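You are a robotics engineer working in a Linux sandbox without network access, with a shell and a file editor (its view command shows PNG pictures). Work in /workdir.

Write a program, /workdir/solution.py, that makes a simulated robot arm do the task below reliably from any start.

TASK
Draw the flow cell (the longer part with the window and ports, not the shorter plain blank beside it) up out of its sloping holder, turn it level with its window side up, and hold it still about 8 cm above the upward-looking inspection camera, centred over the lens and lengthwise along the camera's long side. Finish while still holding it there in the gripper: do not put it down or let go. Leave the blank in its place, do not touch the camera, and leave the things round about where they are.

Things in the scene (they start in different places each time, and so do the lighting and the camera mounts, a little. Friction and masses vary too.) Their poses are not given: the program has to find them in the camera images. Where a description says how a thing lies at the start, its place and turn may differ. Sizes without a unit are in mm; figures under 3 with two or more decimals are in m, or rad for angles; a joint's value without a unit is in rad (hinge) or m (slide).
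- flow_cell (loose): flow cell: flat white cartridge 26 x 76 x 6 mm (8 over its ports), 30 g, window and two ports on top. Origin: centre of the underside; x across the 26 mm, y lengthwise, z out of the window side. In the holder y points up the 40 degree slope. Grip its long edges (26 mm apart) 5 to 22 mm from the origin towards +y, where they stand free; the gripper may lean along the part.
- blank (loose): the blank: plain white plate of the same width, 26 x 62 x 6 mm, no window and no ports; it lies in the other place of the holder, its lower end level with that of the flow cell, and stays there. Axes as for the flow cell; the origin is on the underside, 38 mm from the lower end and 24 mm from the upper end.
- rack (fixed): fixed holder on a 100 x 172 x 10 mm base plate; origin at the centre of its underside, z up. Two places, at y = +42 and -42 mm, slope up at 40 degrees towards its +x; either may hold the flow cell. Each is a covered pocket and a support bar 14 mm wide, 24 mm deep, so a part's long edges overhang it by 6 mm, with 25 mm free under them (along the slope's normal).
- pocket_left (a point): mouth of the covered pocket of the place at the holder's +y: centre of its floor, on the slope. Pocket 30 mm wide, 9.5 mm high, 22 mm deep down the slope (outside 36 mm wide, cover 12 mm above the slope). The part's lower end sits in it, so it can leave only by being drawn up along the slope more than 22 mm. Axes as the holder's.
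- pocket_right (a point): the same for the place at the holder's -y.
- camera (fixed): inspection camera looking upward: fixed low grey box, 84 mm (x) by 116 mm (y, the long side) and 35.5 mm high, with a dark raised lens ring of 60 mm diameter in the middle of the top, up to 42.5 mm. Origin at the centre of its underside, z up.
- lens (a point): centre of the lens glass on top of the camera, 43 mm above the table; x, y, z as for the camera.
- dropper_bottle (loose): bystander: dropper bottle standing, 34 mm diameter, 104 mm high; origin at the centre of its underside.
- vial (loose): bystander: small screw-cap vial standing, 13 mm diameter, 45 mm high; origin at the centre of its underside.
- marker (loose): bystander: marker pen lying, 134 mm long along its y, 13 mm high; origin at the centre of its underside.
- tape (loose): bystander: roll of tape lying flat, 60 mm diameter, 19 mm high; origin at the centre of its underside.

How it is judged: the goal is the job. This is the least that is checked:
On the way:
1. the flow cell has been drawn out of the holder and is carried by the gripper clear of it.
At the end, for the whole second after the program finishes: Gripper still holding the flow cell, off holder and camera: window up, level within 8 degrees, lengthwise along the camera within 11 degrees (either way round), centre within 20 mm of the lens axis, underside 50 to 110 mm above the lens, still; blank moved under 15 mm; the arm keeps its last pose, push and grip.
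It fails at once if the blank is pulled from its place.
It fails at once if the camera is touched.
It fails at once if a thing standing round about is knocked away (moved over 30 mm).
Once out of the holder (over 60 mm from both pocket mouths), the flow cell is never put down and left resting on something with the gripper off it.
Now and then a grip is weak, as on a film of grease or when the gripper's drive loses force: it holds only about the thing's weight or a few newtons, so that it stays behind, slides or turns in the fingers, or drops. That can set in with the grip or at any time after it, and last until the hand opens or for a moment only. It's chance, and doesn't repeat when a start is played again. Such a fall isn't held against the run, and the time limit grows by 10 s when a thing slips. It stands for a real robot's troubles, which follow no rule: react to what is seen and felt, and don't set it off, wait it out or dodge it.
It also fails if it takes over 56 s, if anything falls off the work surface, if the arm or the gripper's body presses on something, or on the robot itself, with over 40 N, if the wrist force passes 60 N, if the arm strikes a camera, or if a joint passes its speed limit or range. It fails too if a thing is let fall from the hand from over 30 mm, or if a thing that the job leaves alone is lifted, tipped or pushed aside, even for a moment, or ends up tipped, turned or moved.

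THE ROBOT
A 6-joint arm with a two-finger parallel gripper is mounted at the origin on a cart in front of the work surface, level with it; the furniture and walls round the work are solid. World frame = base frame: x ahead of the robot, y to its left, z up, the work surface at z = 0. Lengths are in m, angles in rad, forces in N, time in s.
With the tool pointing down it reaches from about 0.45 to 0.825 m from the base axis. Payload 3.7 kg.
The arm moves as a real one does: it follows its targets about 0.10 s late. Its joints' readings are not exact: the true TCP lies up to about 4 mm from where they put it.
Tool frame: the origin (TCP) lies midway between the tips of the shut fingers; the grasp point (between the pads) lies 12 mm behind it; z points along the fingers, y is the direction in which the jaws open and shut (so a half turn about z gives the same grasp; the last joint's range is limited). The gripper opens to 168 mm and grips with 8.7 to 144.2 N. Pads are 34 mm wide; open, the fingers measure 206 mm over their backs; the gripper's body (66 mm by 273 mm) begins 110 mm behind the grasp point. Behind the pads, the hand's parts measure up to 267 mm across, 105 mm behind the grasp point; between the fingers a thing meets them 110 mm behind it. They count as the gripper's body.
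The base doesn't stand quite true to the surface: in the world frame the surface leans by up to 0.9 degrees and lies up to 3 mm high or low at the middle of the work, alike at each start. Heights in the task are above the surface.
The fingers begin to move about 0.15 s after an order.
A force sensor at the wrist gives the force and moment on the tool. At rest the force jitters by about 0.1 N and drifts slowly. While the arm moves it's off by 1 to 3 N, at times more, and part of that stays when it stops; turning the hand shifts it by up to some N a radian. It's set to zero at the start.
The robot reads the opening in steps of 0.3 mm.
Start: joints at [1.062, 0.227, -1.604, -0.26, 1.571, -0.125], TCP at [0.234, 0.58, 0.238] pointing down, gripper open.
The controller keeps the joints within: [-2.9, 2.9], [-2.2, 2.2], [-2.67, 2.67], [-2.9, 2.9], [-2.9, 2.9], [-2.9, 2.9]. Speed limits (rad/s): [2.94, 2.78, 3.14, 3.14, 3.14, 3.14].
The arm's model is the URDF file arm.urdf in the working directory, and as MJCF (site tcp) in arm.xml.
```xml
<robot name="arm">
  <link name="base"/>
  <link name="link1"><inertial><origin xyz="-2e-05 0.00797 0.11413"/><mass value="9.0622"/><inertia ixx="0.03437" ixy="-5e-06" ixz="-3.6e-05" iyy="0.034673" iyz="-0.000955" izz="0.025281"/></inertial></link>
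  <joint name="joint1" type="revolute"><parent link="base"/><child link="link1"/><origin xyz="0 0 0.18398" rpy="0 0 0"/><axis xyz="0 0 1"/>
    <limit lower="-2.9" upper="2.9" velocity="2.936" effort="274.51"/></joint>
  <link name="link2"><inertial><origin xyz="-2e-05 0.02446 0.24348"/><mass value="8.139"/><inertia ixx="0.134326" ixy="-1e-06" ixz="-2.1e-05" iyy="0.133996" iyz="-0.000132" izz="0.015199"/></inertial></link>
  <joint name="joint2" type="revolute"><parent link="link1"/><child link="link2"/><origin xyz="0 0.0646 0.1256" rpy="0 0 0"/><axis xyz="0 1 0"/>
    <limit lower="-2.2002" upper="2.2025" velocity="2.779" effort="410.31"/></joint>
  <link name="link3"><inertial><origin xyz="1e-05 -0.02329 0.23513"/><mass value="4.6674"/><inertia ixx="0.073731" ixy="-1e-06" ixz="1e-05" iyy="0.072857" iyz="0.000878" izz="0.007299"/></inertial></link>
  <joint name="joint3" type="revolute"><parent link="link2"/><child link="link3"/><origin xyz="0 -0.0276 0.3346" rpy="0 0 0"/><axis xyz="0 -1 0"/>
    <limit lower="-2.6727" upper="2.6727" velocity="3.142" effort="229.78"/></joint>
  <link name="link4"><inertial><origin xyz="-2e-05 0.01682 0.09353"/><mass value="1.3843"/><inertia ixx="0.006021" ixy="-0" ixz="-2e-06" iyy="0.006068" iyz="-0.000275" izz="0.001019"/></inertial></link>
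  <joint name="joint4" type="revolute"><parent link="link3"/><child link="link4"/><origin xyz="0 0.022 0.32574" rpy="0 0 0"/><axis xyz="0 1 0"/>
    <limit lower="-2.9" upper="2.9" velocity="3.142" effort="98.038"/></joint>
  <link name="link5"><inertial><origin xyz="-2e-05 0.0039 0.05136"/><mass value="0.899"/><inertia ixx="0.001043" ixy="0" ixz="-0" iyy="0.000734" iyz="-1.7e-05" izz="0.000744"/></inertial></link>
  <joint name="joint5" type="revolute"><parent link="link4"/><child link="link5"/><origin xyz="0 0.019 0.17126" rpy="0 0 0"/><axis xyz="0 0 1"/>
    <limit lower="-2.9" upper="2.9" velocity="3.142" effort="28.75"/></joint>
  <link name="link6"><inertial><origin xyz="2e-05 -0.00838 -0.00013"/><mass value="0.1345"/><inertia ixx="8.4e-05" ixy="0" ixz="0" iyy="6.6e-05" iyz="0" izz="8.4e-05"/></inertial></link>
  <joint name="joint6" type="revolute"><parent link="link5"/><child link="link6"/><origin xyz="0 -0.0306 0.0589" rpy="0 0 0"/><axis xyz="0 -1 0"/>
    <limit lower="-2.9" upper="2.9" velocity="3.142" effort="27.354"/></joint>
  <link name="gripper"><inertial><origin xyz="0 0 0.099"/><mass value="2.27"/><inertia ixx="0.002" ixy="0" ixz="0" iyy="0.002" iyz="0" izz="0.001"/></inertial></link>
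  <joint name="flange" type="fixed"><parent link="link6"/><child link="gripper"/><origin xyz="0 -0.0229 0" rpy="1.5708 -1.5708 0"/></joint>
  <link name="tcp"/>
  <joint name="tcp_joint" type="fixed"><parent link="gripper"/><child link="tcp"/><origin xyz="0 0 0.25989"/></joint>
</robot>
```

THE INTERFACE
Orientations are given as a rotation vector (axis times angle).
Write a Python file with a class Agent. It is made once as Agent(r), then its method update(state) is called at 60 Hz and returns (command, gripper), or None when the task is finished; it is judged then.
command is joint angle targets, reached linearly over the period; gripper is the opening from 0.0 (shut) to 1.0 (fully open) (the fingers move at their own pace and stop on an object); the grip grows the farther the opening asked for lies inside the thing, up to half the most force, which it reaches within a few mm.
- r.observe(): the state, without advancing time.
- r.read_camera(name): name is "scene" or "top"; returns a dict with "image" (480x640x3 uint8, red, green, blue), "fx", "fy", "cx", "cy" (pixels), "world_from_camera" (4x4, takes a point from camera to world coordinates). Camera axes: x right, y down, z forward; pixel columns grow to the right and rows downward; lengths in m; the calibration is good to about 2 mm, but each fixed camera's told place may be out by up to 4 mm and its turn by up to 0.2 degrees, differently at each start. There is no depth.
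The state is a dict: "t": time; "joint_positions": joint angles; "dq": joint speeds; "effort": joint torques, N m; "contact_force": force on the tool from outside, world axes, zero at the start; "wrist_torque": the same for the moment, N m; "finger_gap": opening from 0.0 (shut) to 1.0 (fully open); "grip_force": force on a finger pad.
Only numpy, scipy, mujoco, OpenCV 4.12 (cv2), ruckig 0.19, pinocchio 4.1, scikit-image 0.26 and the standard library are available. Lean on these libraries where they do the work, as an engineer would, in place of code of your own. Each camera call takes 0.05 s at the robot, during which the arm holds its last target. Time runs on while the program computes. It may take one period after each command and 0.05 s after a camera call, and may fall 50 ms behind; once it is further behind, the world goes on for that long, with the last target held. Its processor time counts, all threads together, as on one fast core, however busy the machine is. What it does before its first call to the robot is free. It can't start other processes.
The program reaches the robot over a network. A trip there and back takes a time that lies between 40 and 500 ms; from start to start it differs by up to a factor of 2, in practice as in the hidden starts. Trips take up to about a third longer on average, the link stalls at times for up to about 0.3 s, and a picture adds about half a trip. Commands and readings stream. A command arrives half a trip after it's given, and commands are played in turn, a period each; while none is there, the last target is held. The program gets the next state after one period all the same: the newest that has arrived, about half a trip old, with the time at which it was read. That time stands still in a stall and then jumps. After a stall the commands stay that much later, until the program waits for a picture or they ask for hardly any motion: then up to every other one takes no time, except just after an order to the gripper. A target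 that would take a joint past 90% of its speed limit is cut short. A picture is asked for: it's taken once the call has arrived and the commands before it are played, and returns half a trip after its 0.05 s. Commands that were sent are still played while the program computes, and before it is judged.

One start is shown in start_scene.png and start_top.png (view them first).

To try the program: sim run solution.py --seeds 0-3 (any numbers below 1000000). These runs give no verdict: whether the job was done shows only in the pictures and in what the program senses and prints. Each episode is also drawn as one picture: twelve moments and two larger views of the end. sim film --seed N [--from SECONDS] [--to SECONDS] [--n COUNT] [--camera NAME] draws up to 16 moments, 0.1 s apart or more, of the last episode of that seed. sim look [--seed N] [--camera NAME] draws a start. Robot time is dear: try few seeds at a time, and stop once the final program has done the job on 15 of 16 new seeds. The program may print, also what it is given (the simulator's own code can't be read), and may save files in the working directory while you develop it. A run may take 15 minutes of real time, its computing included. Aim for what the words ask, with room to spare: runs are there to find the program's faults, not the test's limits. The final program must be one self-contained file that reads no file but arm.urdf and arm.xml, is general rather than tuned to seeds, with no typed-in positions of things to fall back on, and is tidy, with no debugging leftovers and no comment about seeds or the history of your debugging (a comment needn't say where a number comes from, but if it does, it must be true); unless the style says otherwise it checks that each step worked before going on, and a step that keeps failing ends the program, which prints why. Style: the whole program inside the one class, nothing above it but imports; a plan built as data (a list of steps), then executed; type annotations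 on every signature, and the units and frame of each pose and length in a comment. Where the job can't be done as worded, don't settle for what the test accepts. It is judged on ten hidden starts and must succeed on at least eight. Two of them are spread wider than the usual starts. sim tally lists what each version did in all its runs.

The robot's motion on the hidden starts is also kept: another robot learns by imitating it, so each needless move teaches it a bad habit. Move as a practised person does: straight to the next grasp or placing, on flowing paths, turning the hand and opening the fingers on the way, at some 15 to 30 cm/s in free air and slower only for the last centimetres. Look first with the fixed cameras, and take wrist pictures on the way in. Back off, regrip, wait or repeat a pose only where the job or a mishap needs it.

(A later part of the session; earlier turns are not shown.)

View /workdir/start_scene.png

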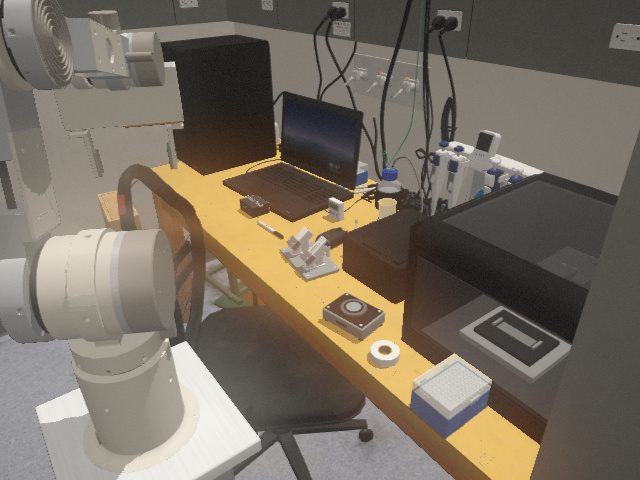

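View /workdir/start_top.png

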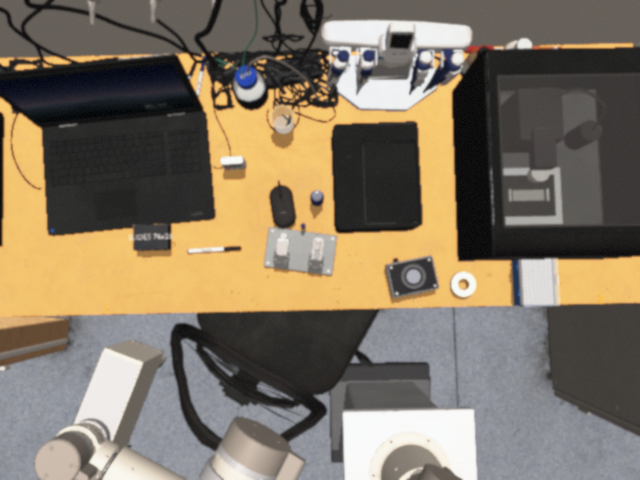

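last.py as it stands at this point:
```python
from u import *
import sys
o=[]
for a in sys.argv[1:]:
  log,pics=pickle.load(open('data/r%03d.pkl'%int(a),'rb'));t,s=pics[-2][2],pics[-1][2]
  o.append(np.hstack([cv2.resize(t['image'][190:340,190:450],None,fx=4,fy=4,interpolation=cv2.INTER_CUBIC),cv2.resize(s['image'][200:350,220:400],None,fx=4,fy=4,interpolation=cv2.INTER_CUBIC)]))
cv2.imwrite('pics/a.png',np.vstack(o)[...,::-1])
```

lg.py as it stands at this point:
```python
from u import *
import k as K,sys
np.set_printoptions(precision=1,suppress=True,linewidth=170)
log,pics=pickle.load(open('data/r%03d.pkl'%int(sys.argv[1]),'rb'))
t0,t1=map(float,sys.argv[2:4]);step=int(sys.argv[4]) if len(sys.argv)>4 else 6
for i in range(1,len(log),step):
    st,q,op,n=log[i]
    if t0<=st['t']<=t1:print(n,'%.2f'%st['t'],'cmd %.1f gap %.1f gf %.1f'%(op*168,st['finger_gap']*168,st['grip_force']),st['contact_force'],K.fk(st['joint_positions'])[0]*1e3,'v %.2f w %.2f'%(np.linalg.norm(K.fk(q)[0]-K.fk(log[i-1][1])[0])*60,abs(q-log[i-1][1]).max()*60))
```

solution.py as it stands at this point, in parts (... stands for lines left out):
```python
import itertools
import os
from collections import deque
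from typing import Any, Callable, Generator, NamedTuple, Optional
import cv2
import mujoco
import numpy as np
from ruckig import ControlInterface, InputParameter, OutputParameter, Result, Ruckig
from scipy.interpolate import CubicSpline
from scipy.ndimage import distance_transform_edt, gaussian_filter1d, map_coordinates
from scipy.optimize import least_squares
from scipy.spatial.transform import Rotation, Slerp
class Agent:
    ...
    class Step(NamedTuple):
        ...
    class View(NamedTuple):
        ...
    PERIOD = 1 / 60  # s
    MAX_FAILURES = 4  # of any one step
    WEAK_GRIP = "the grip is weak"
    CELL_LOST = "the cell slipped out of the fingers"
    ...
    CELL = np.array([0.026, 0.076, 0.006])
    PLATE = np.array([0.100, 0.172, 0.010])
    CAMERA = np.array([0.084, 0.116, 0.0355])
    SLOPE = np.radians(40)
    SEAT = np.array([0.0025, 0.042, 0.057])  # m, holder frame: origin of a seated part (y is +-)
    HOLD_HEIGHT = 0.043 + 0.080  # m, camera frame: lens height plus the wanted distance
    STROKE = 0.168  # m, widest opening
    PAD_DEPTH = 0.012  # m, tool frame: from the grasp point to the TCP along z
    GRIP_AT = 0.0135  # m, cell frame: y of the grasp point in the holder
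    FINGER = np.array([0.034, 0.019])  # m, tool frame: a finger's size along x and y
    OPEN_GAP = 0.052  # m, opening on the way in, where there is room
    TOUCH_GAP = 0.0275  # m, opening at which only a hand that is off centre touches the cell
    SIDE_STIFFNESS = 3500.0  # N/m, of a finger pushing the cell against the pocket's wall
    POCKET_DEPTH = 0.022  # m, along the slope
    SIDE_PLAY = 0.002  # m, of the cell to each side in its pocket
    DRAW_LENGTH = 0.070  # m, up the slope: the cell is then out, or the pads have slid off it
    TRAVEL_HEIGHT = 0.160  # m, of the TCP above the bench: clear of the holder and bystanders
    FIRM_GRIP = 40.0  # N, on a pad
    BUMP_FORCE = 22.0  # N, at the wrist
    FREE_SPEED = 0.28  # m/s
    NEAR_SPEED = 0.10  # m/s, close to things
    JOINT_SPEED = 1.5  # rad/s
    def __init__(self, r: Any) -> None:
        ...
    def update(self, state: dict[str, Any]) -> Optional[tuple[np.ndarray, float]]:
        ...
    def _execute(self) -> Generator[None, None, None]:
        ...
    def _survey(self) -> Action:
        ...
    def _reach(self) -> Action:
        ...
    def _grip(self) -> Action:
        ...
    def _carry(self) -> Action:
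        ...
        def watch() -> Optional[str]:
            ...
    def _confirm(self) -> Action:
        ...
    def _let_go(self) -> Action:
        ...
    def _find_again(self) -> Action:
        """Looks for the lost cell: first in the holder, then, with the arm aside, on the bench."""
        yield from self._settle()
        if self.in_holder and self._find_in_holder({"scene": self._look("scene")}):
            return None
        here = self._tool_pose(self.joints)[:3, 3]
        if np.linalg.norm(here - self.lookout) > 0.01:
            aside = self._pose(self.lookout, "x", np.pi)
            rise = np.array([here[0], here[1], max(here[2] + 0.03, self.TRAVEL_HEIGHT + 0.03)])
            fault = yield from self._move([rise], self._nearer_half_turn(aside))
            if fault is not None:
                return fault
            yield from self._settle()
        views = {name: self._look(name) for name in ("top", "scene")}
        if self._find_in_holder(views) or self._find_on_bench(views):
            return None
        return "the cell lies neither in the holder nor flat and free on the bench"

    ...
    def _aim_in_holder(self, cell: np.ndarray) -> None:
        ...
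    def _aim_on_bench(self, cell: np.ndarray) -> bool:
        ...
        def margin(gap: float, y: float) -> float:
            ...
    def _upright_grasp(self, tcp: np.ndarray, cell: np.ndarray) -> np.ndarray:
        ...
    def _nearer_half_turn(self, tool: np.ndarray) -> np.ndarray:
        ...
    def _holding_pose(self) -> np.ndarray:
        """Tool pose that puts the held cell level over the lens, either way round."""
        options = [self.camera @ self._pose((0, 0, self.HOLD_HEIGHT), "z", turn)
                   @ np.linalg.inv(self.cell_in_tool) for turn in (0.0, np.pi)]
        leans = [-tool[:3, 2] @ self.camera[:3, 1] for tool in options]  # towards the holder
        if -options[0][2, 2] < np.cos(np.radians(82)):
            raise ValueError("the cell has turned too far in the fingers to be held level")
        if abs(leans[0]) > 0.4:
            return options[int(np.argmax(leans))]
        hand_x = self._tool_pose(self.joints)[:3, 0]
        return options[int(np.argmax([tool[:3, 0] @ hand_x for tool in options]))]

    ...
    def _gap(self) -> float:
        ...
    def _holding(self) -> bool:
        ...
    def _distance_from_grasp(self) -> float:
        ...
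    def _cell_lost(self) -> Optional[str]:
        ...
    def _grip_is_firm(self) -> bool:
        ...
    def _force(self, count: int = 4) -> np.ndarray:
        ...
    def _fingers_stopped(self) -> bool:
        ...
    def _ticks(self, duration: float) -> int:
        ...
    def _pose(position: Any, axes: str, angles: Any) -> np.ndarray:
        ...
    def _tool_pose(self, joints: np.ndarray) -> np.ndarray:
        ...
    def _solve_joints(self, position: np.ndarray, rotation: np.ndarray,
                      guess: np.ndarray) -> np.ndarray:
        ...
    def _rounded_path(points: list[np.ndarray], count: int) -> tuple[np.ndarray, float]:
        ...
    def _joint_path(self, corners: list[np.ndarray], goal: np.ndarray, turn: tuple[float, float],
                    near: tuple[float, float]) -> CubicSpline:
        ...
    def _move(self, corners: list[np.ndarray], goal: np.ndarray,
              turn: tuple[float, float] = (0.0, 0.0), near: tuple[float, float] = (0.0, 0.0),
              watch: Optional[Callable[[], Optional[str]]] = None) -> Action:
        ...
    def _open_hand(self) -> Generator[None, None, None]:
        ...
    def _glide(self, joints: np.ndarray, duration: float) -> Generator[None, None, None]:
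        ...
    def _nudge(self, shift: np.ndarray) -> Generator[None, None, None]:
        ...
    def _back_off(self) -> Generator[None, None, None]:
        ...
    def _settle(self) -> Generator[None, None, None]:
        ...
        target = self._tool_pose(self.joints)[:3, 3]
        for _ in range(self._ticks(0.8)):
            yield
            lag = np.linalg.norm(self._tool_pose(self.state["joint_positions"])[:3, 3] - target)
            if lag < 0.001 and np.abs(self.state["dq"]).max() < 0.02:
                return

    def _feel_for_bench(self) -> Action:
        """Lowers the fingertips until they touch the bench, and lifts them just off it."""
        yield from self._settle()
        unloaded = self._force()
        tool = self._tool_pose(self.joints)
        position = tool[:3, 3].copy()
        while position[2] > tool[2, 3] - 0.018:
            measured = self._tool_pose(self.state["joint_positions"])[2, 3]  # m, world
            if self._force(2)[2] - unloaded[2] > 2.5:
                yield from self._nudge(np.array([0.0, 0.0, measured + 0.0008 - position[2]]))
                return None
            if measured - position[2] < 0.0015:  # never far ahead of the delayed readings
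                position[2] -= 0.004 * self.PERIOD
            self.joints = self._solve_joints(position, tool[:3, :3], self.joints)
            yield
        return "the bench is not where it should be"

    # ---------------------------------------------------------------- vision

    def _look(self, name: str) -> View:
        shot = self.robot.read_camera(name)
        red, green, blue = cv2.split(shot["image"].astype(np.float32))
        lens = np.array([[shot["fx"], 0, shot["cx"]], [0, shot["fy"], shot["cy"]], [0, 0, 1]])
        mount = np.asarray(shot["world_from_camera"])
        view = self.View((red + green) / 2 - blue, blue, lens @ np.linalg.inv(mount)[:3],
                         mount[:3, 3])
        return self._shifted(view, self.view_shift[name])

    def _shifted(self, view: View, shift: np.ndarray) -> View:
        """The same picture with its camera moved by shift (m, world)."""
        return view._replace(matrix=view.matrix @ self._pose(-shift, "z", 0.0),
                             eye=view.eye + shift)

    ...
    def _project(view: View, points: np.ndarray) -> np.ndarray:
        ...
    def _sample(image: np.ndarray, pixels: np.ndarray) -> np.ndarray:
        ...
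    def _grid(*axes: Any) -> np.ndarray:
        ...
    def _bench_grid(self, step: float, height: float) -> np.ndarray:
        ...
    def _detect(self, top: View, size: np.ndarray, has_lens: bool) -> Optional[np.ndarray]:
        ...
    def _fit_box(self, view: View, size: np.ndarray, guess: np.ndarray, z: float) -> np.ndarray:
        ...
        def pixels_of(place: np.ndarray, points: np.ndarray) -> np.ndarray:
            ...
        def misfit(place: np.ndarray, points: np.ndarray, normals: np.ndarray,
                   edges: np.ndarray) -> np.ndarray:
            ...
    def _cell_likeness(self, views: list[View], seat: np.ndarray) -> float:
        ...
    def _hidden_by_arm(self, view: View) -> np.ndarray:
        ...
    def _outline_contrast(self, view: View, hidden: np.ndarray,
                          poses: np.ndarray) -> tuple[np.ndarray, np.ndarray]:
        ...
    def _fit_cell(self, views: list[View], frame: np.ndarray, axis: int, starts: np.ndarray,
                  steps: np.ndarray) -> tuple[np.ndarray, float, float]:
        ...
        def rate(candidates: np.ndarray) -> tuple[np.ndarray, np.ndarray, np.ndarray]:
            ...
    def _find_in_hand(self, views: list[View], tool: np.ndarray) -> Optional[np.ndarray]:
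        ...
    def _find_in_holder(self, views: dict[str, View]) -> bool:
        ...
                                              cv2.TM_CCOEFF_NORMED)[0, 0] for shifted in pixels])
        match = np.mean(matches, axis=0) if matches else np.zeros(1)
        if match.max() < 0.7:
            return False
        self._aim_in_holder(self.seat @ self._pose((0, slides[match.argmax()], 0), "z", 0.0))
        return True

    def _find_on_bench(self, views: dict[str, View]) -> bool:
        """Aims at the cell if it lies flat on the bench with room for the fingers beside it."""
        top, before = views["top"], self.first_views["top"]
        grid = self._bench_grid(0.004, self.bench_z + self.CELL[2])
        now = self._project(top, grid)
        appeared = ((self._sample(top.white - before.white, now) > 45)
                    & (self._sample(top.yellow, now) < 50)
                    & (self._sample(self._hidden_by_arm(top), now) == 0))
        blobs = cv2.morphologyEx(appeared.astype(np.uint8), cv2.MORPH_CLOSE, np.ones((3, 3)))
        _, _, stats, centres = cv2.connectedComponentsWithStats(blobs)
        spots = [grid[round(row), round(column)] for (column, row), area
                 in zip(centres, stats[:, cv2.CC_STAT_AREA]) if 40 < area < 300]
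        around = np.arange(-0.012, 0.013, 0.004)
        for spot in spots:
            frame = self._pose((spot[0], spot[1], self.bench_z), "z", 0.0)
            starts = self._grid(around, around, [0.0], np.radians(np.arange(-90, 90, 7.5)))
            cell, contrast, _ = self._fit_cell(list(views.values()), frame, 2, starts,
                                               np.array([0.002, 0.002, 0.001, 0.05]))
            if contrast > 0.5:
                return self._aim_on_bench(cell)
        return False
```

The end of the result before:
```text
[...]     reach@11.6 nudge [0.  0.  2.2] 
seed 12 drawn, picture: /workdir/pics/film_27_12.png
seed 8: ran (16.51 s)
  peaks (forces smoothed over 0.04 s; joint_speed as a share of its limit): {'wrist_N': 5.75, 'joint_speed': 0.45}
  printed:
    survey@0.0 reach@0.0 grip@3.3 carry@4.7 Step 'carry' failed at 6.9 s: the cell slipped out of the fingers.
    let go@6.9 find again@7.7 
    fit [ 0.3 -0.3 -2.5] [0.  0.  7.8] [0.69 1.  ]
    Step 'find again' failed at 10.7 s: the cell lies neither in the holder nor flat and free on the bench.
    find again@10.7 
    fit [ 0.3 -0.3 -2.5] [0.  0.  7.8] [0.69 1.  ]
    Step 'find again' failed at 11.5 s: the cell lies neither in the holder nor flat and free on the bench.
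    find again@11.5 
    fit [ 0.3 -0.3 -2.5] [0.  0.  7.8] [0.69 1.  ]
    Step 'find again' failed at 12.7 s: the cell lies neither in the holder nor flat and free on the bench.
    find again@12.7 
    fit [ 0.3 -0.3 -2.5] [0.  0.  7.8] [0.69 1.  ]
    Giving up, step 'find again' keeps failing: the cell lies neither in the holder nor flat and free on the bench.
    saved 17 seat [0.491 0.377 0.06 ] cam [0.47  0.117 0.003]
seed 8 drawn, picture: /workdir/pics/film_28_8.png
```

```bash
cd /workdir; python3 last.py 16 17; python3 lg.py 16 13.5 18.2 4; sim film --seed 11 --from 15 --to 18 --n 4
```

View /workdir/pics/a.png

View /workdir/pics/film_27_12.png

```text
reach 13.54 cmd 36.0 gap 36.0 gf 0.0 [-1.1  0.3  0.6] [499.6 368.5 203.1] v 0.28 w 1.27
reach 13.62 cmd 36.0 gap 36.0 gf 0.0 [-0.9  0.4  0.3] [506.3 353.7 199.4] v 0.28 w 1.01
reach 13.66 cmd 36.0 gap 36.0 gf 0.0 [-0.2 -1.1  0.6] [509.2 347.5 197.8] v 0.28 w 0.71
reach 13.74 cmd 36.0 gap 36.0 gf 0.0 [-0.6  0.2  1.1] [516.5 332.  193.2] v 0.28 w 0.71
reach 13.82 cmd 36.0 gap 36.0 gf 0.0 [-1.5  1.1  1.2] [523.3 317.5 188.1] v 0.27 w 0.76
reach 13.88 cmd 36.0 gap 36.0 gf 0.0 [1.4 0.5 1.2] [529.8 303.9 182.6] v 0.25 w 0.75
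reach 13.94 cmd 36.0 gap 36.0 gf 0.0 [ 0.6 -0.   1. ] [535.8 291.5 176.4] v 0.22 w 0.65
reach 14.02 cmd 36.0 gap 36.0 gf 0.0 [0.6 0.8 2.1] [543.3 275.4 165.9] v 0.18 w 0.53
reach 14.09 cmd 36.0 gap 36.0 gf 0.0 [-0.8  0.1  1.7] [550.3 260.4 152.9] v 0.15 w 0.44
reach 14.16 cmd 36.0 gap 36.0 gf 0.0 [ 0.  -1.9  0.7] [555.6 249.  139. ] v 0.13 w 0.37
reach 14.22 cmd 36.0 gap 36.0 gf 0.0 [ 1.2 -1.5  0.1] [559.6 240.3 123.2] v 0.11 w 0.33
reach 14.29 cmd 36.0 gap 36.0 gf 0.0 [ 0.9 -1.4  0.2] [561.8 234.6 106.1] v 0.10 w 0.28
reach 14.35 cmd 36.0 gap 36.0 gf 0.0 [ 0.  -0.7 -1.5] [562.3 232.2  90.9] v 0.08 w 0.24
reach 14.43 cmd 36.0 gap 36.0 gf 0.0 [-0.5  0.7 -1.6] [561.6 231.5  73.1] v 0.07 w 0.18
reach 14.48 cmd 36.0 gap 36.0 gf 0.0 [-0.1 -0.6 -1.1] [561.1 231.5  61.7] v 0.05 w 0.13
reach 14.54 cmd 36.0 gap 36.0 gf 0.0 [ 0.3 -1.3 -1. ] [561.  231.6  52.5] v 0.03 w 0.09
reach 14.62 cmd 36.0 gap 36.0 gf 0.0 [ 0.6  0.5 -0.4] [561.2 231.7  43. ] v 0.02 w 0.04
reach 14.69 cmd 36.0 gap 36.0 gf 0.1 [-0.3  0.9  0.6] [561.6 231.9  35. ] v 0.01 w 0.02
reach 14.76 cmd 36.0 gap 36.0 gf 0.1 [-0.2  0.5 -0.2] [561.7 232.   28.7] v 0.00 w 0.00
reach 14.82 cmd 36.0 gap 36.0 gf 0.0 [ 0.3  0.7 -0.4] [561.6 232.3  23.1] v 0.00 w 0.00
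reach 14.88 cmd 36.0 gap 36.0 gf 0.0 [-0.2  0.6 -0.3] [561.4 232.5  19.5] v 0.00 w 0.00
reach 14.96 cmd 36.0 gap 36.0 gf 0.0 [ 0.5  0.2 -0.2] [561.1 232.8  15.1] v 0.00 w 0.00
reach 15.02 cmd 36.0 gap 36.0 gf 0.0 [ 0.2 -0.1 -0.4] [561.  233.1  13.2] v 0.00 w 0.00
reach 15.09 cmd 36.0 gap 36.0 gf 0.0 [ 0.1  0.1 -0.3] [561.1 233.3  12.2] v 0.00 w 0.00
reach 15.16 cmd 36.0 gap 36.0 gf 0.0 [ 0.  -0.1  0.1] [561.3 233.5  12.2] v 0.00 w 0.01
reach 15.22 cmd 36.0 gap 36.0 gf 0.0 [0.1 0.  0.2] [561.4 233.5  12.3] v 0.00 w 0.01
reach 15.28 cmd 36.0 gap 36.0 gf 0.0 [ 0.2 -0.   0.2] [561.4 233.6  12.3] v 0.00 w 0.01
reach 15.33 cmd 36.0 gap 36.0 gf 0.0 [ 0.2 -0.1  0.2] [561.4 233.5  12.3] v 0.00 w 0.00
reach 15.42 cmd 36.0 gap 36.0 gf 0.0 [ 0.1 -0.1  0.2] [561.5 233.5  12.3] v 0.00 w 0.00
reach 15.48 cmd 36.0 gap 36.0 gf 0.0 [ 0.1 -0.1  0.2] [561.5 233.5  12.2] v 0.00 w 0.01
reach 15.55 cmd 36.0 gap 36.0 gf 0.0 [0.1 0.  0.3] [561.5 233.5  11.9] v 0.00 w 0.01
reach 15.60 cmd 36.0 gap 36.0 gf 0.0 [0.2 0.2 0.3] [561.4 233.5  11.5] v 0.00 w 0.01
reach 15.68 cmd 36.0 gap 36.0 gf 0.0 [0.4 0.1 0.3] [561.3 233.4  11. ] v 0.00 w 0.01
reach 15.76 cmd 36.0 gap 36.0 gf 0.0 [ 0.1 -0.3  0.1] [561.1 233.4  10.7] v 0.00 w 0.01
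reach 15.82 cmd 36.0 gap 36.0 gf 0.0 [ 0.2 -0.1  0.4] [561.1 233.4  10.6] v 0.00 w 0.01
reach 15.89 cmd 36.0 gap 36.0 gf 0.0 [ 0.2 -0.3  0.5] [561.2 233.4  10.6] v 0.00 w 0.01
reach 15.96 cmd 36.0 gap 36.0 gf 0.0 [ 0.4 -0.1  0.4] [561.2 233.4  10.3] v 0.00 w 0.01
reach 16.01 cmd 36.0 gap 36.0 gf 0.0 [ 0.3 -0.1  0.3] [561.2 233.4  10.1] v 0.00 w 0.01
reach 16.09 cmd 36.0 gap 36.0 gf 0.0 [0.2 0.1 0.2] [561.2 233.4   9.7] v 0.00 w 0.01
reach 16.14 cmd 36.0 gap 36.0 gf 0.0 [ 0.2 -0.2  0.2] [561.1 233.4   9.4] v 0.00 w 0.01
reach 16.22 cmd 36.0 gap 36.0 gf 0.0 [ 0.2 -0.2  0.1] [561.1 233.4   9.1] v 0.00 w 0.01
reach 16.27 cmd 36.0 gap 36.0 gf 0.0 [ 0.2 -0.2  0.2] [561.1 233.4   8.9] v 0.00 w 0.01
reach 16.36 cmd 36.0 gap 36.0 gf 4.0 [-4.1 -1.6  8.2] [561.2 233.4   8.7] v 0.00 w 0.01
reach 16.42 cmd 36.0 gap 36.0 gf 6.2 [-7.6 -2.7 12.6] [561.2 233.4   8.6] v 0.01 w 0.03
reach 16.49 cmd 36.0 gap 36.0 gf 8.7 [-11.   -4.6  17.6] [561.3 233.5   8.5] v 0.01 w 0.03
reach 16.55 cmd 36.0 gap 36.3 gf 10.7 [-13.5  -5.4  21.7] [561.4 233.5   8.5] v 0.00 w 0.01
grip 16.62 cmd 27.5 gap 36.3 gf 13.2 [-16.6  -6.3  26.6] [561.5 233.5   8.4] v 0.00 w 0.00
grip 16.68 cmd 27.5 gap 36.3 gf 14.2 [-17.4  -6.9  28.8] [561.5 233.5   8.4] v 0.00 w 0.00
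grip 16.76 cmd 27.5 gap 36.3 gf 12.5 [-16.6  -6.4  25.4] [561.5 233.5   8.4] v 0.00 w 0.00
grip 16.80 cmd 27.5 gap 36.3 gf 8.6 [-11.   -4.7  17.3] [561.4 233.5   8.6] v 0.00 w 0.00
grip 16.89 cmd 27.5 gap 36.0 gf 0.0 [0.1 0.  0.3] [561.2 233.4   8.9] v 0.00 w 0.00
grip 16.93 cmd 27.5 gap 36.0 gf 0.0 [0.2 0.  0.4] [561.1 233.4   9. ] v 0.00 w 0.00
grip 17.02 cmd 27.5 gap 32.6 gf 0.0 [ 0.2 -0.1  0.1] [560.9 233.4   8.9] v 0.00 w 0.00
grip 17.09 cmd 27.5 gap 28.7 gf 0.0 [0.2 0.1 0.1] [560.9 233.3   8.9] v 0.00 w 0.00
grip 17.16 cmd 27.5 gap 27.7 gf 0.0 [ 0.2 -0.3  0.2] [560.9 233.3   9. ] v 0.00 w 0.00
grip 17.22 cmd 0.0 gap 27.7 gf 0.0 [ 0.1 -0.2  0.2] [560.9 233.4   9.1] v 0.00 w 0.00
grip 17.29 cmd 0.0 gap 27.5 gf 0.0 [ 0.1 -0.2  0.2] [560.9 233.4   9.2] v 0.00 w 0.00
grip 17.36 cmd 0.0 gap 27.5 gf 0.0 [ 0.1 -0.1  0.1] [561.  233.4   9.3] v 0.00 w 0.00
grip 17.43 cmd 0.0 gap 27.5 gf 0.0 [ 0.  -0.2  0.1] [561.  233.4   9.3] v 0.00 w 0.00
grip 17.49 cmd 0.0 gap 27.5 gf 0.0 [ 0.1 -0.   0.1] [561.  233.4   9.4] v 0.00 w 0.00
grip 17.56 cmd 0.0 gap 27.5 gf 0.0 [ 0.1 -0.2 -0.1] [561.  233.4   9.4] v 0.00 w 0.00
grip 17.62 cmd 0.0 gap 26.9 gf 0.0 [ 0.1 -0.1 -0. ] [561.  233.4   9.4] v 0.00 w 0.00
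let go 17.69 cmd 36.0 gap 20.2 gf 0.0 [ 0.2 -0.2 -0.1] [561.  233.4   9.4] v 0.00 w 0.00
let go 17.76 cmd 36.0 gap 10.6 gf 0.0 [ 0.2 -0.2  0. ] [561.  233.4   9.4] v 0.00 w 0.00
let go 17.82 cmd 36.0 gap 3.4 gf 0.0 [ 0.2 -0.1  0. ] [561.  233.4   9.4] v 0.00 w 0.00
let go 17.89 cmd 36.0 gap 0.8 gf 0.0 [ 0.1 -0.2 -0. ] [561.  233.4   9.4] v 0.00 w 0.00
let go 17.95 cmd 36.0 gap 0.5 gf 0.0 [ 0.2 -0.2 -0. ] [561.  233.4   9.4] v 0.00 w 0.00
let go 18.02 cmd 36.0 gap 0.5 gf 0.0 [ 0.2 -0.1 -0. ] [561.  233.4   9.4] v 0.00 w 0.00
let go 18.08 cmd 36.0 gap 0.5 gf 0.0 [ 0.2 -0.1 -0. ] [561.  233.4   9.4] v 0.00 w 0.00
let go 18.15 cmd 36.0 gap 4.7 gf 0.0 [ 0.1 -0.2 -0. ] [561.  233.4   9.4] v 0.00 w 0.00
picture: /workdir/pics/part_0_11.png
```

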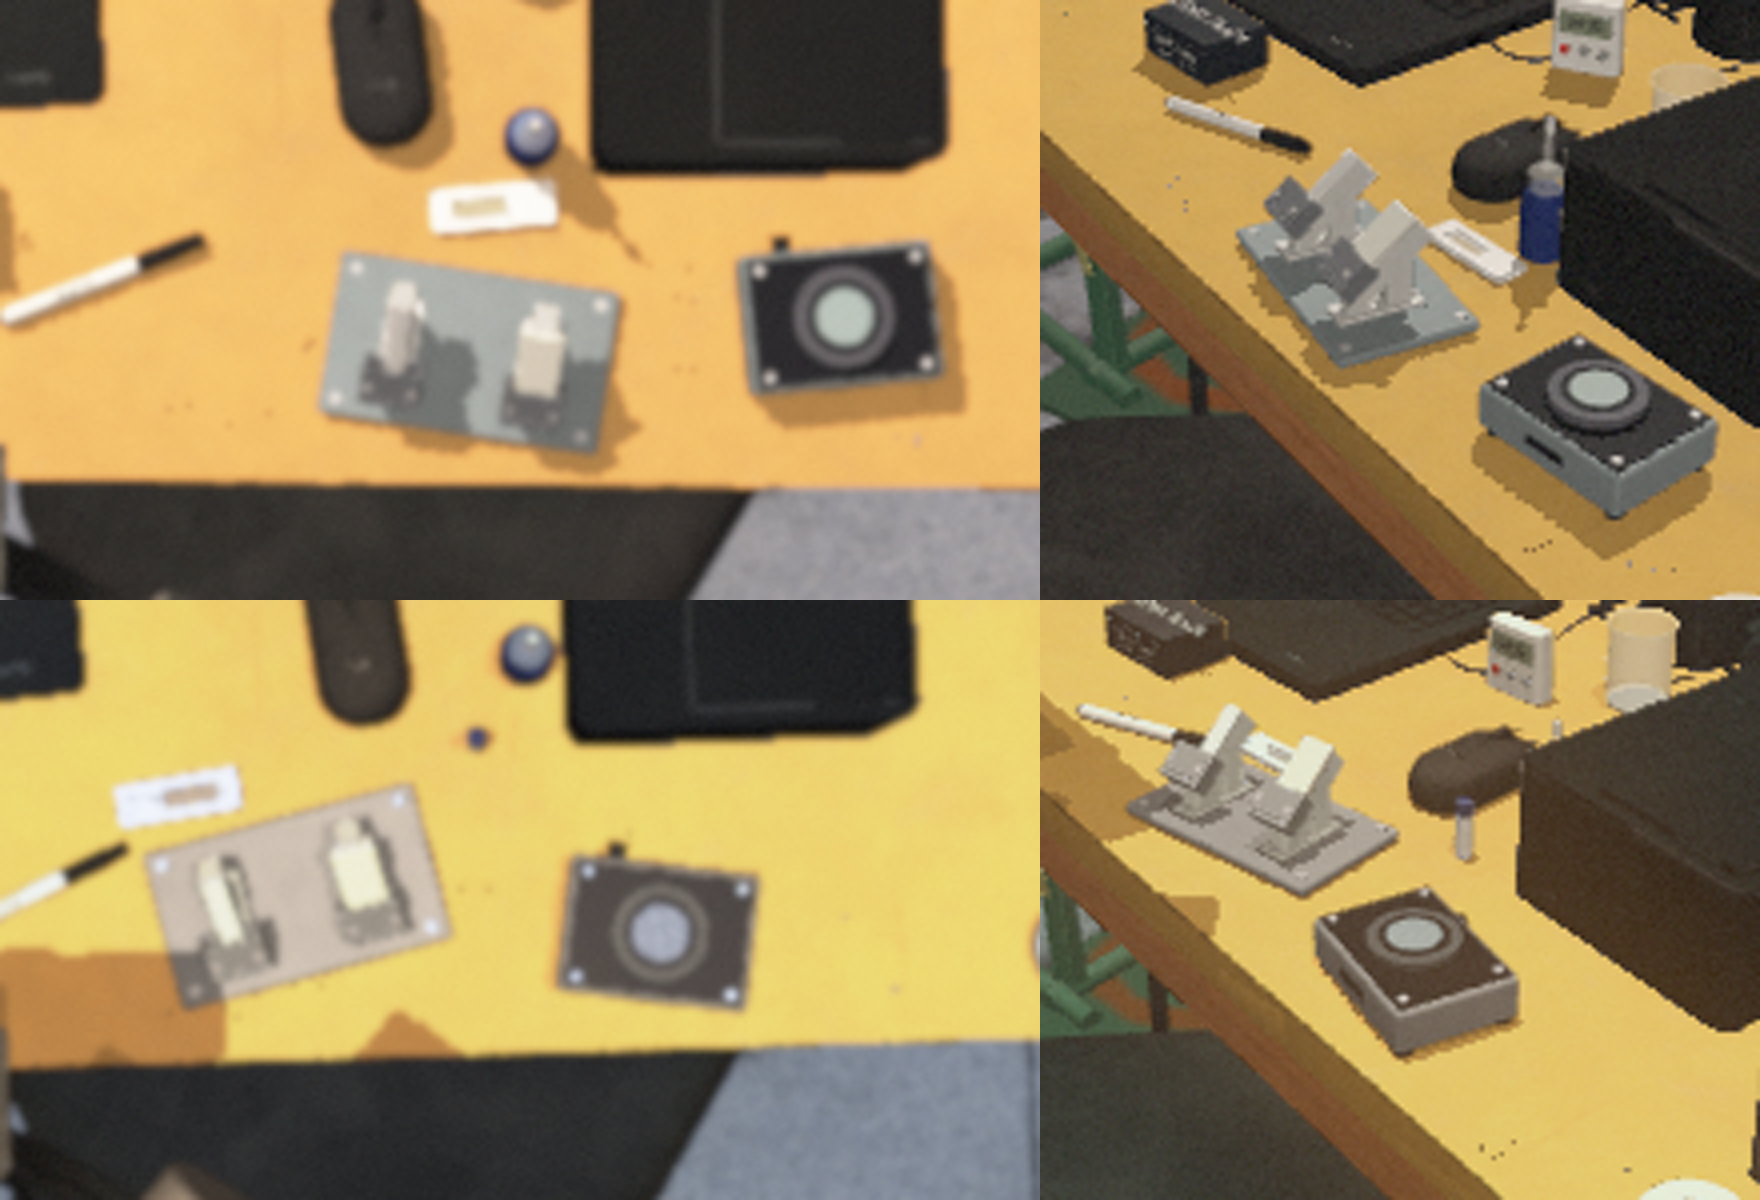

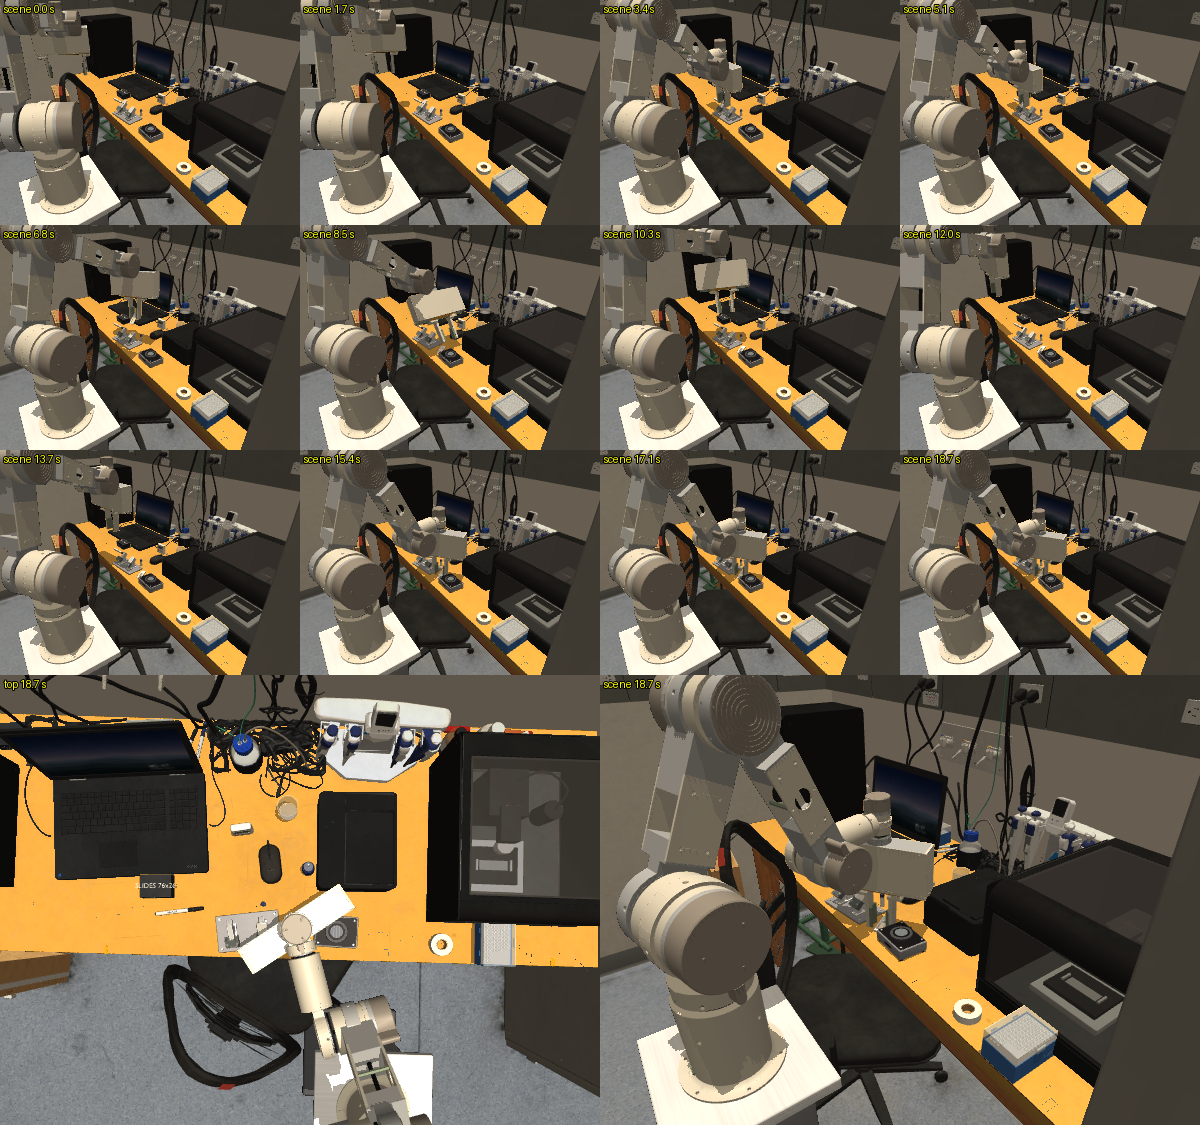

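```bash
cd /workdir; python3 - <<'E'
s=open('solution.py').read()
def rep(a,b):
    global s
    assert s.count(a)==1,(s.count(a),a);s=s.replace(a,b)
def between(a,b,new):
    global s
    i=s.index(a);j=s.index(b,i) if b else len(s);s=s[:i]+new+s[j:]
between('    def _feel_for_bench','    # ---------------------------------------------------------------- vision','''    def _feel_for_bench(self) -> Action:
        """Lowers the fingertips until they touch the bench, and lifts them just off it."""
        yield from self._settle()
        unloaded = self._force()
        jaw_axis = self.grasp[:3, 1]
        sidesteps = 0
        while self.grasp[2, 3] > self.bench_z - 0.008 and sidesteps < 3:
            lead = self._tool_pose(self.state["joint_positions"])[2, 3] - self.grasp[2, 3]  # m
            load = self._force(2) - unloaded  # N, world
            if load[2] > 1.5:
                back = np.array([0.0, 0.0, lead + 0.0007])
                if self.state["grip_force"] < 0.25 * load[2]:
                    yield from self._nudge(back)
                    yield from self._settle()
                    return None
                # A finger that is being spread has come down on the edge of the cell.
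                yield from self._nudge(back)
                yield from self._nudge(np.sign(load @ jaw_axis) * 0.003 * jaw_axis)
                yield from self._settle()
                sidesteps += 1
                continue
            if lead < 0.0007:  # the bench is stiff: never get far ahead of the delayed readings
                self.grasp[2, 3] -= 0.002 * self.PERIOD
            self.joints = self._solve_joints(self.grasp[:3, 3], self.grasp[:3, :3], self.joints)
            yield
        return "the fingers do not get down to the bench"

''')
rep('''                back = np.array([0.0, 0.0, lead + 0.0007])
                if self.state["grip_force"] < 0.25 * load[2]:
                    yield from self._nudge(back)
                    yield from self._settle()
                    return None
                # A finger that is being spread has come down on the edge of the cell.
                yield from self._nudge(back)
''','''                spread = self.state["grip_force"] > 0.25 * load[2]
                yield from self._nudge(np.array([0.0, 0.0, lead + 0.0007]))
                if not spread:
                    return None
                # A finger that is being spread has come down on the edge of the cell.
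''')
rep('''            cell, contrast, _ = self._fit_cell(list(views.values()), frame, 2, starts,
                                               np.array([0.002, 0.002, 0.001, 0.05]))''','''            cell, contrast, _ = self._fit_cell([top], frame, 2, starts,
                                               np.array([0.002, 0.002, 0.0, 0.05]))''')
rep('def _find_on_bench(self, views: dict[str, View])','def _find_on_bench(self, top: View)')
rep('top, before = views["top"], self.first_views["top"]','before = self.first_views["top"]')
rep('self._find_on_bench(views)','self._find_on_bench(views["top"])')
rep('''        if -options[0][2, 2] < np.cos(np.radians(82)):
''','''        body_edges = np.array([[x, 0.0, -0.117, 1.0] for x in (-0.033, 0.033)])  # m, tool frame
        if (body_edges @ options[0][2]).min() < self.bench_z + 0.11:
''')
open('solution.py','w').write(s)
E
cat > tilt_tail.py <<'E'

Dbg=Agent
class Agent(Dbg):
    def _aim_in_holder(s,c):
        Dbg._aim_in_holder(s,c);s.nominal=s.grasp.copy()
        P=s._pose((0,0,-.012),'z',0);s.grasp=s.grasp@P@s._pose((0,0,0),'y',np.radians(-28))@np.linalg.inv(P);print(s.grasp[:3,2])
    def _carry(s):
        s.cell_in_tool=np.linalg.inv(s.nominal)@s.cell
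        return (yield from Dbg._carry(s))
E
. ./mk.sh; mk drop 12; mk drop 3;  cat solution.py dbg_tail.py tilt_tail.py > tam_tilt.py; sim run tam_tilt.py --seeds 8
```

```text
seed 12: stopped at 56.00 s: out of time (56.0 s, 0.11 s of it while the program computed)
  peaks (forces smoothed over 0.04 s; joint_speed as a share of its limit): {'wrist_N': 33.81, 'joint_speed': 0.48}
  printed:
    survey@0.0 reach@0.0 grip@3.3 nudge [ 0.3 -2.5  0. ] carry@4.9 Step 'carry' failed at 7.5 s: the cell slipped out of the fingers.
    let go@7.5 find again@8.3 
    fit [11.4 -0.6  0. ] [  0.    0.  -47.4] [0.25 1.  ]
    
    fit [-0.6  0.3  0. ] [  0.    0.  -64.8] [0.83 1.  ]
    reach@11.6 nudge [0.  0.  1.4] nudge [-1.3  2.7 -0. ] nudge [0.  0.  1.4] nudge [ 1.3 -2.7  0. ] nudge [0.  0.  1.2] nudge [-1.3  2.7 -0. ] Step 'reach' failed at 26.4 s: the fingers do not get down to the bench.
    let go@26.4 find again@27.4 
    fit [12.  0.  0.] [  0.    0.  -48.1] [0.25 1.  ]
    
    fit [-0.6  0.3  0. ] [  0.    0.  -64.4] [0.83 1.  ]
    reach@30.8 nudge [0.  0.  1.4] nudge [-1.3  2.7 -0. ] nudge [0.  0.  1.4] nudge [ 1.3 -2.7  0. ] nudge [0.  0.  1.2] nudge [-1.3  2.7 -0. ] Step 'reach' failed at 45.5 s: the fingers do not get down to the bench.
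    let go@45.5 find again@46.6 
    fit [12.  -0.9  0. ] [  0.    0.  -48.9] [0.25 1.  ]
    
    fit [-0.6  0.3  0. ] [  0.    0.  -64.4] [0.83 1.  ]
    reach@49.7 
seed 12 drawn, picture: /workdir/pics/film_29_12.png
seed 3: stopped at 56.00 s: out of time (56.0 s)
  peaks (forces smoothed over 0.04 s; joint_speed as a share of its limit): {'wrist_N': 48.57, 'joint_speed': 0.48}
  printed:
    survey@0.0 reach@0.0 grip@3.4 carry@4.5 Step 'carry' failed at 7.2 s: the cell slipped out of the fingers.
    let go@7.2 find again@7.9 
    fit [ 5.2 -6.6  0. ] [  0.    0.  -49.2] [0.24 1.  ]
    
    fit [ 1.5 -1.1  0. ] [  0.   0. -32.] [0.83 1.  ]
    reach@11.4 nudge [0.  0.  1.4] nudge [-2.5  1.6 -0. ] nudge [0.  0.  1.1] nudge [ 2.5 -1.6  0. ] nudge [0. 0. 1.] nudge [-2.5  1.6 -0. ] Step 'reach' failed at 25.0 s: the fingers do not get down to the bench.
    let go@25.0 find again@26.1 
    fit [ 5.9 -6.1  0. ] [  0.    0.  -49.2] [0.24 1.  ]
    
    fit [ 1.8 -1.1  0. ] [  0.    0.  -31.6] [0.83 1.  ]
    reach@29.3 nudge [0.  0.  1.3] nudge [ 2.6 -1.6  0. ] nudge [0. 0. 1.] nudge [-2.6  1.6 -0. ] nudge [0.  0.  1.4] nudge [-2.6  1.6 -0. ] Step 'reach' failed at 43.1 s: the fingers do not get down to the bench.
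    let go@43.1 find again@44.2 
    fit [ 5.7 -6.9  0. ] [  0.    0.  -50.5] [0.24 1.  ]
    
    fit [ 1.5 -1.1  0. ] [  0.   0. -32.] [0.83 1.  ]
    reach@47.4 
seed 3 drawn, picture: /workdir/pics/film_30_3.png
seed 8: ran (12.29 s, 0.05 s of it while the program computed)
  peaks (forces smoothed over 0.04 s; joint_speed as a share of its limit): {'wrist_N': 6.42, 'joint_speed': 0.48}
  printed:
    survey@0.0 [-0.45578013 -0.1125523  -0.88294759]
    reach@0.0 grip@3.3 carry@4.7 confirm@7.3 
    fit [ 2.   0.3 -6.3] [28.4 -0.  -0. ] [0.89 0.89]
    The cell is 7 mm and 28 degrees off: correcting.
    
    fit [-0.2 -0.5  0. ] [-0.4 -0.  -0. ] [0.86 0.89]
    Done: the flow cell is held over the inspection camera.
    saved 18 seat [0.491 0.377 0.06 ] cam [0.47  0.117 0.003]
seed 8 drawn, picture: /workdir/pics/film_31_8.png
1 run
```

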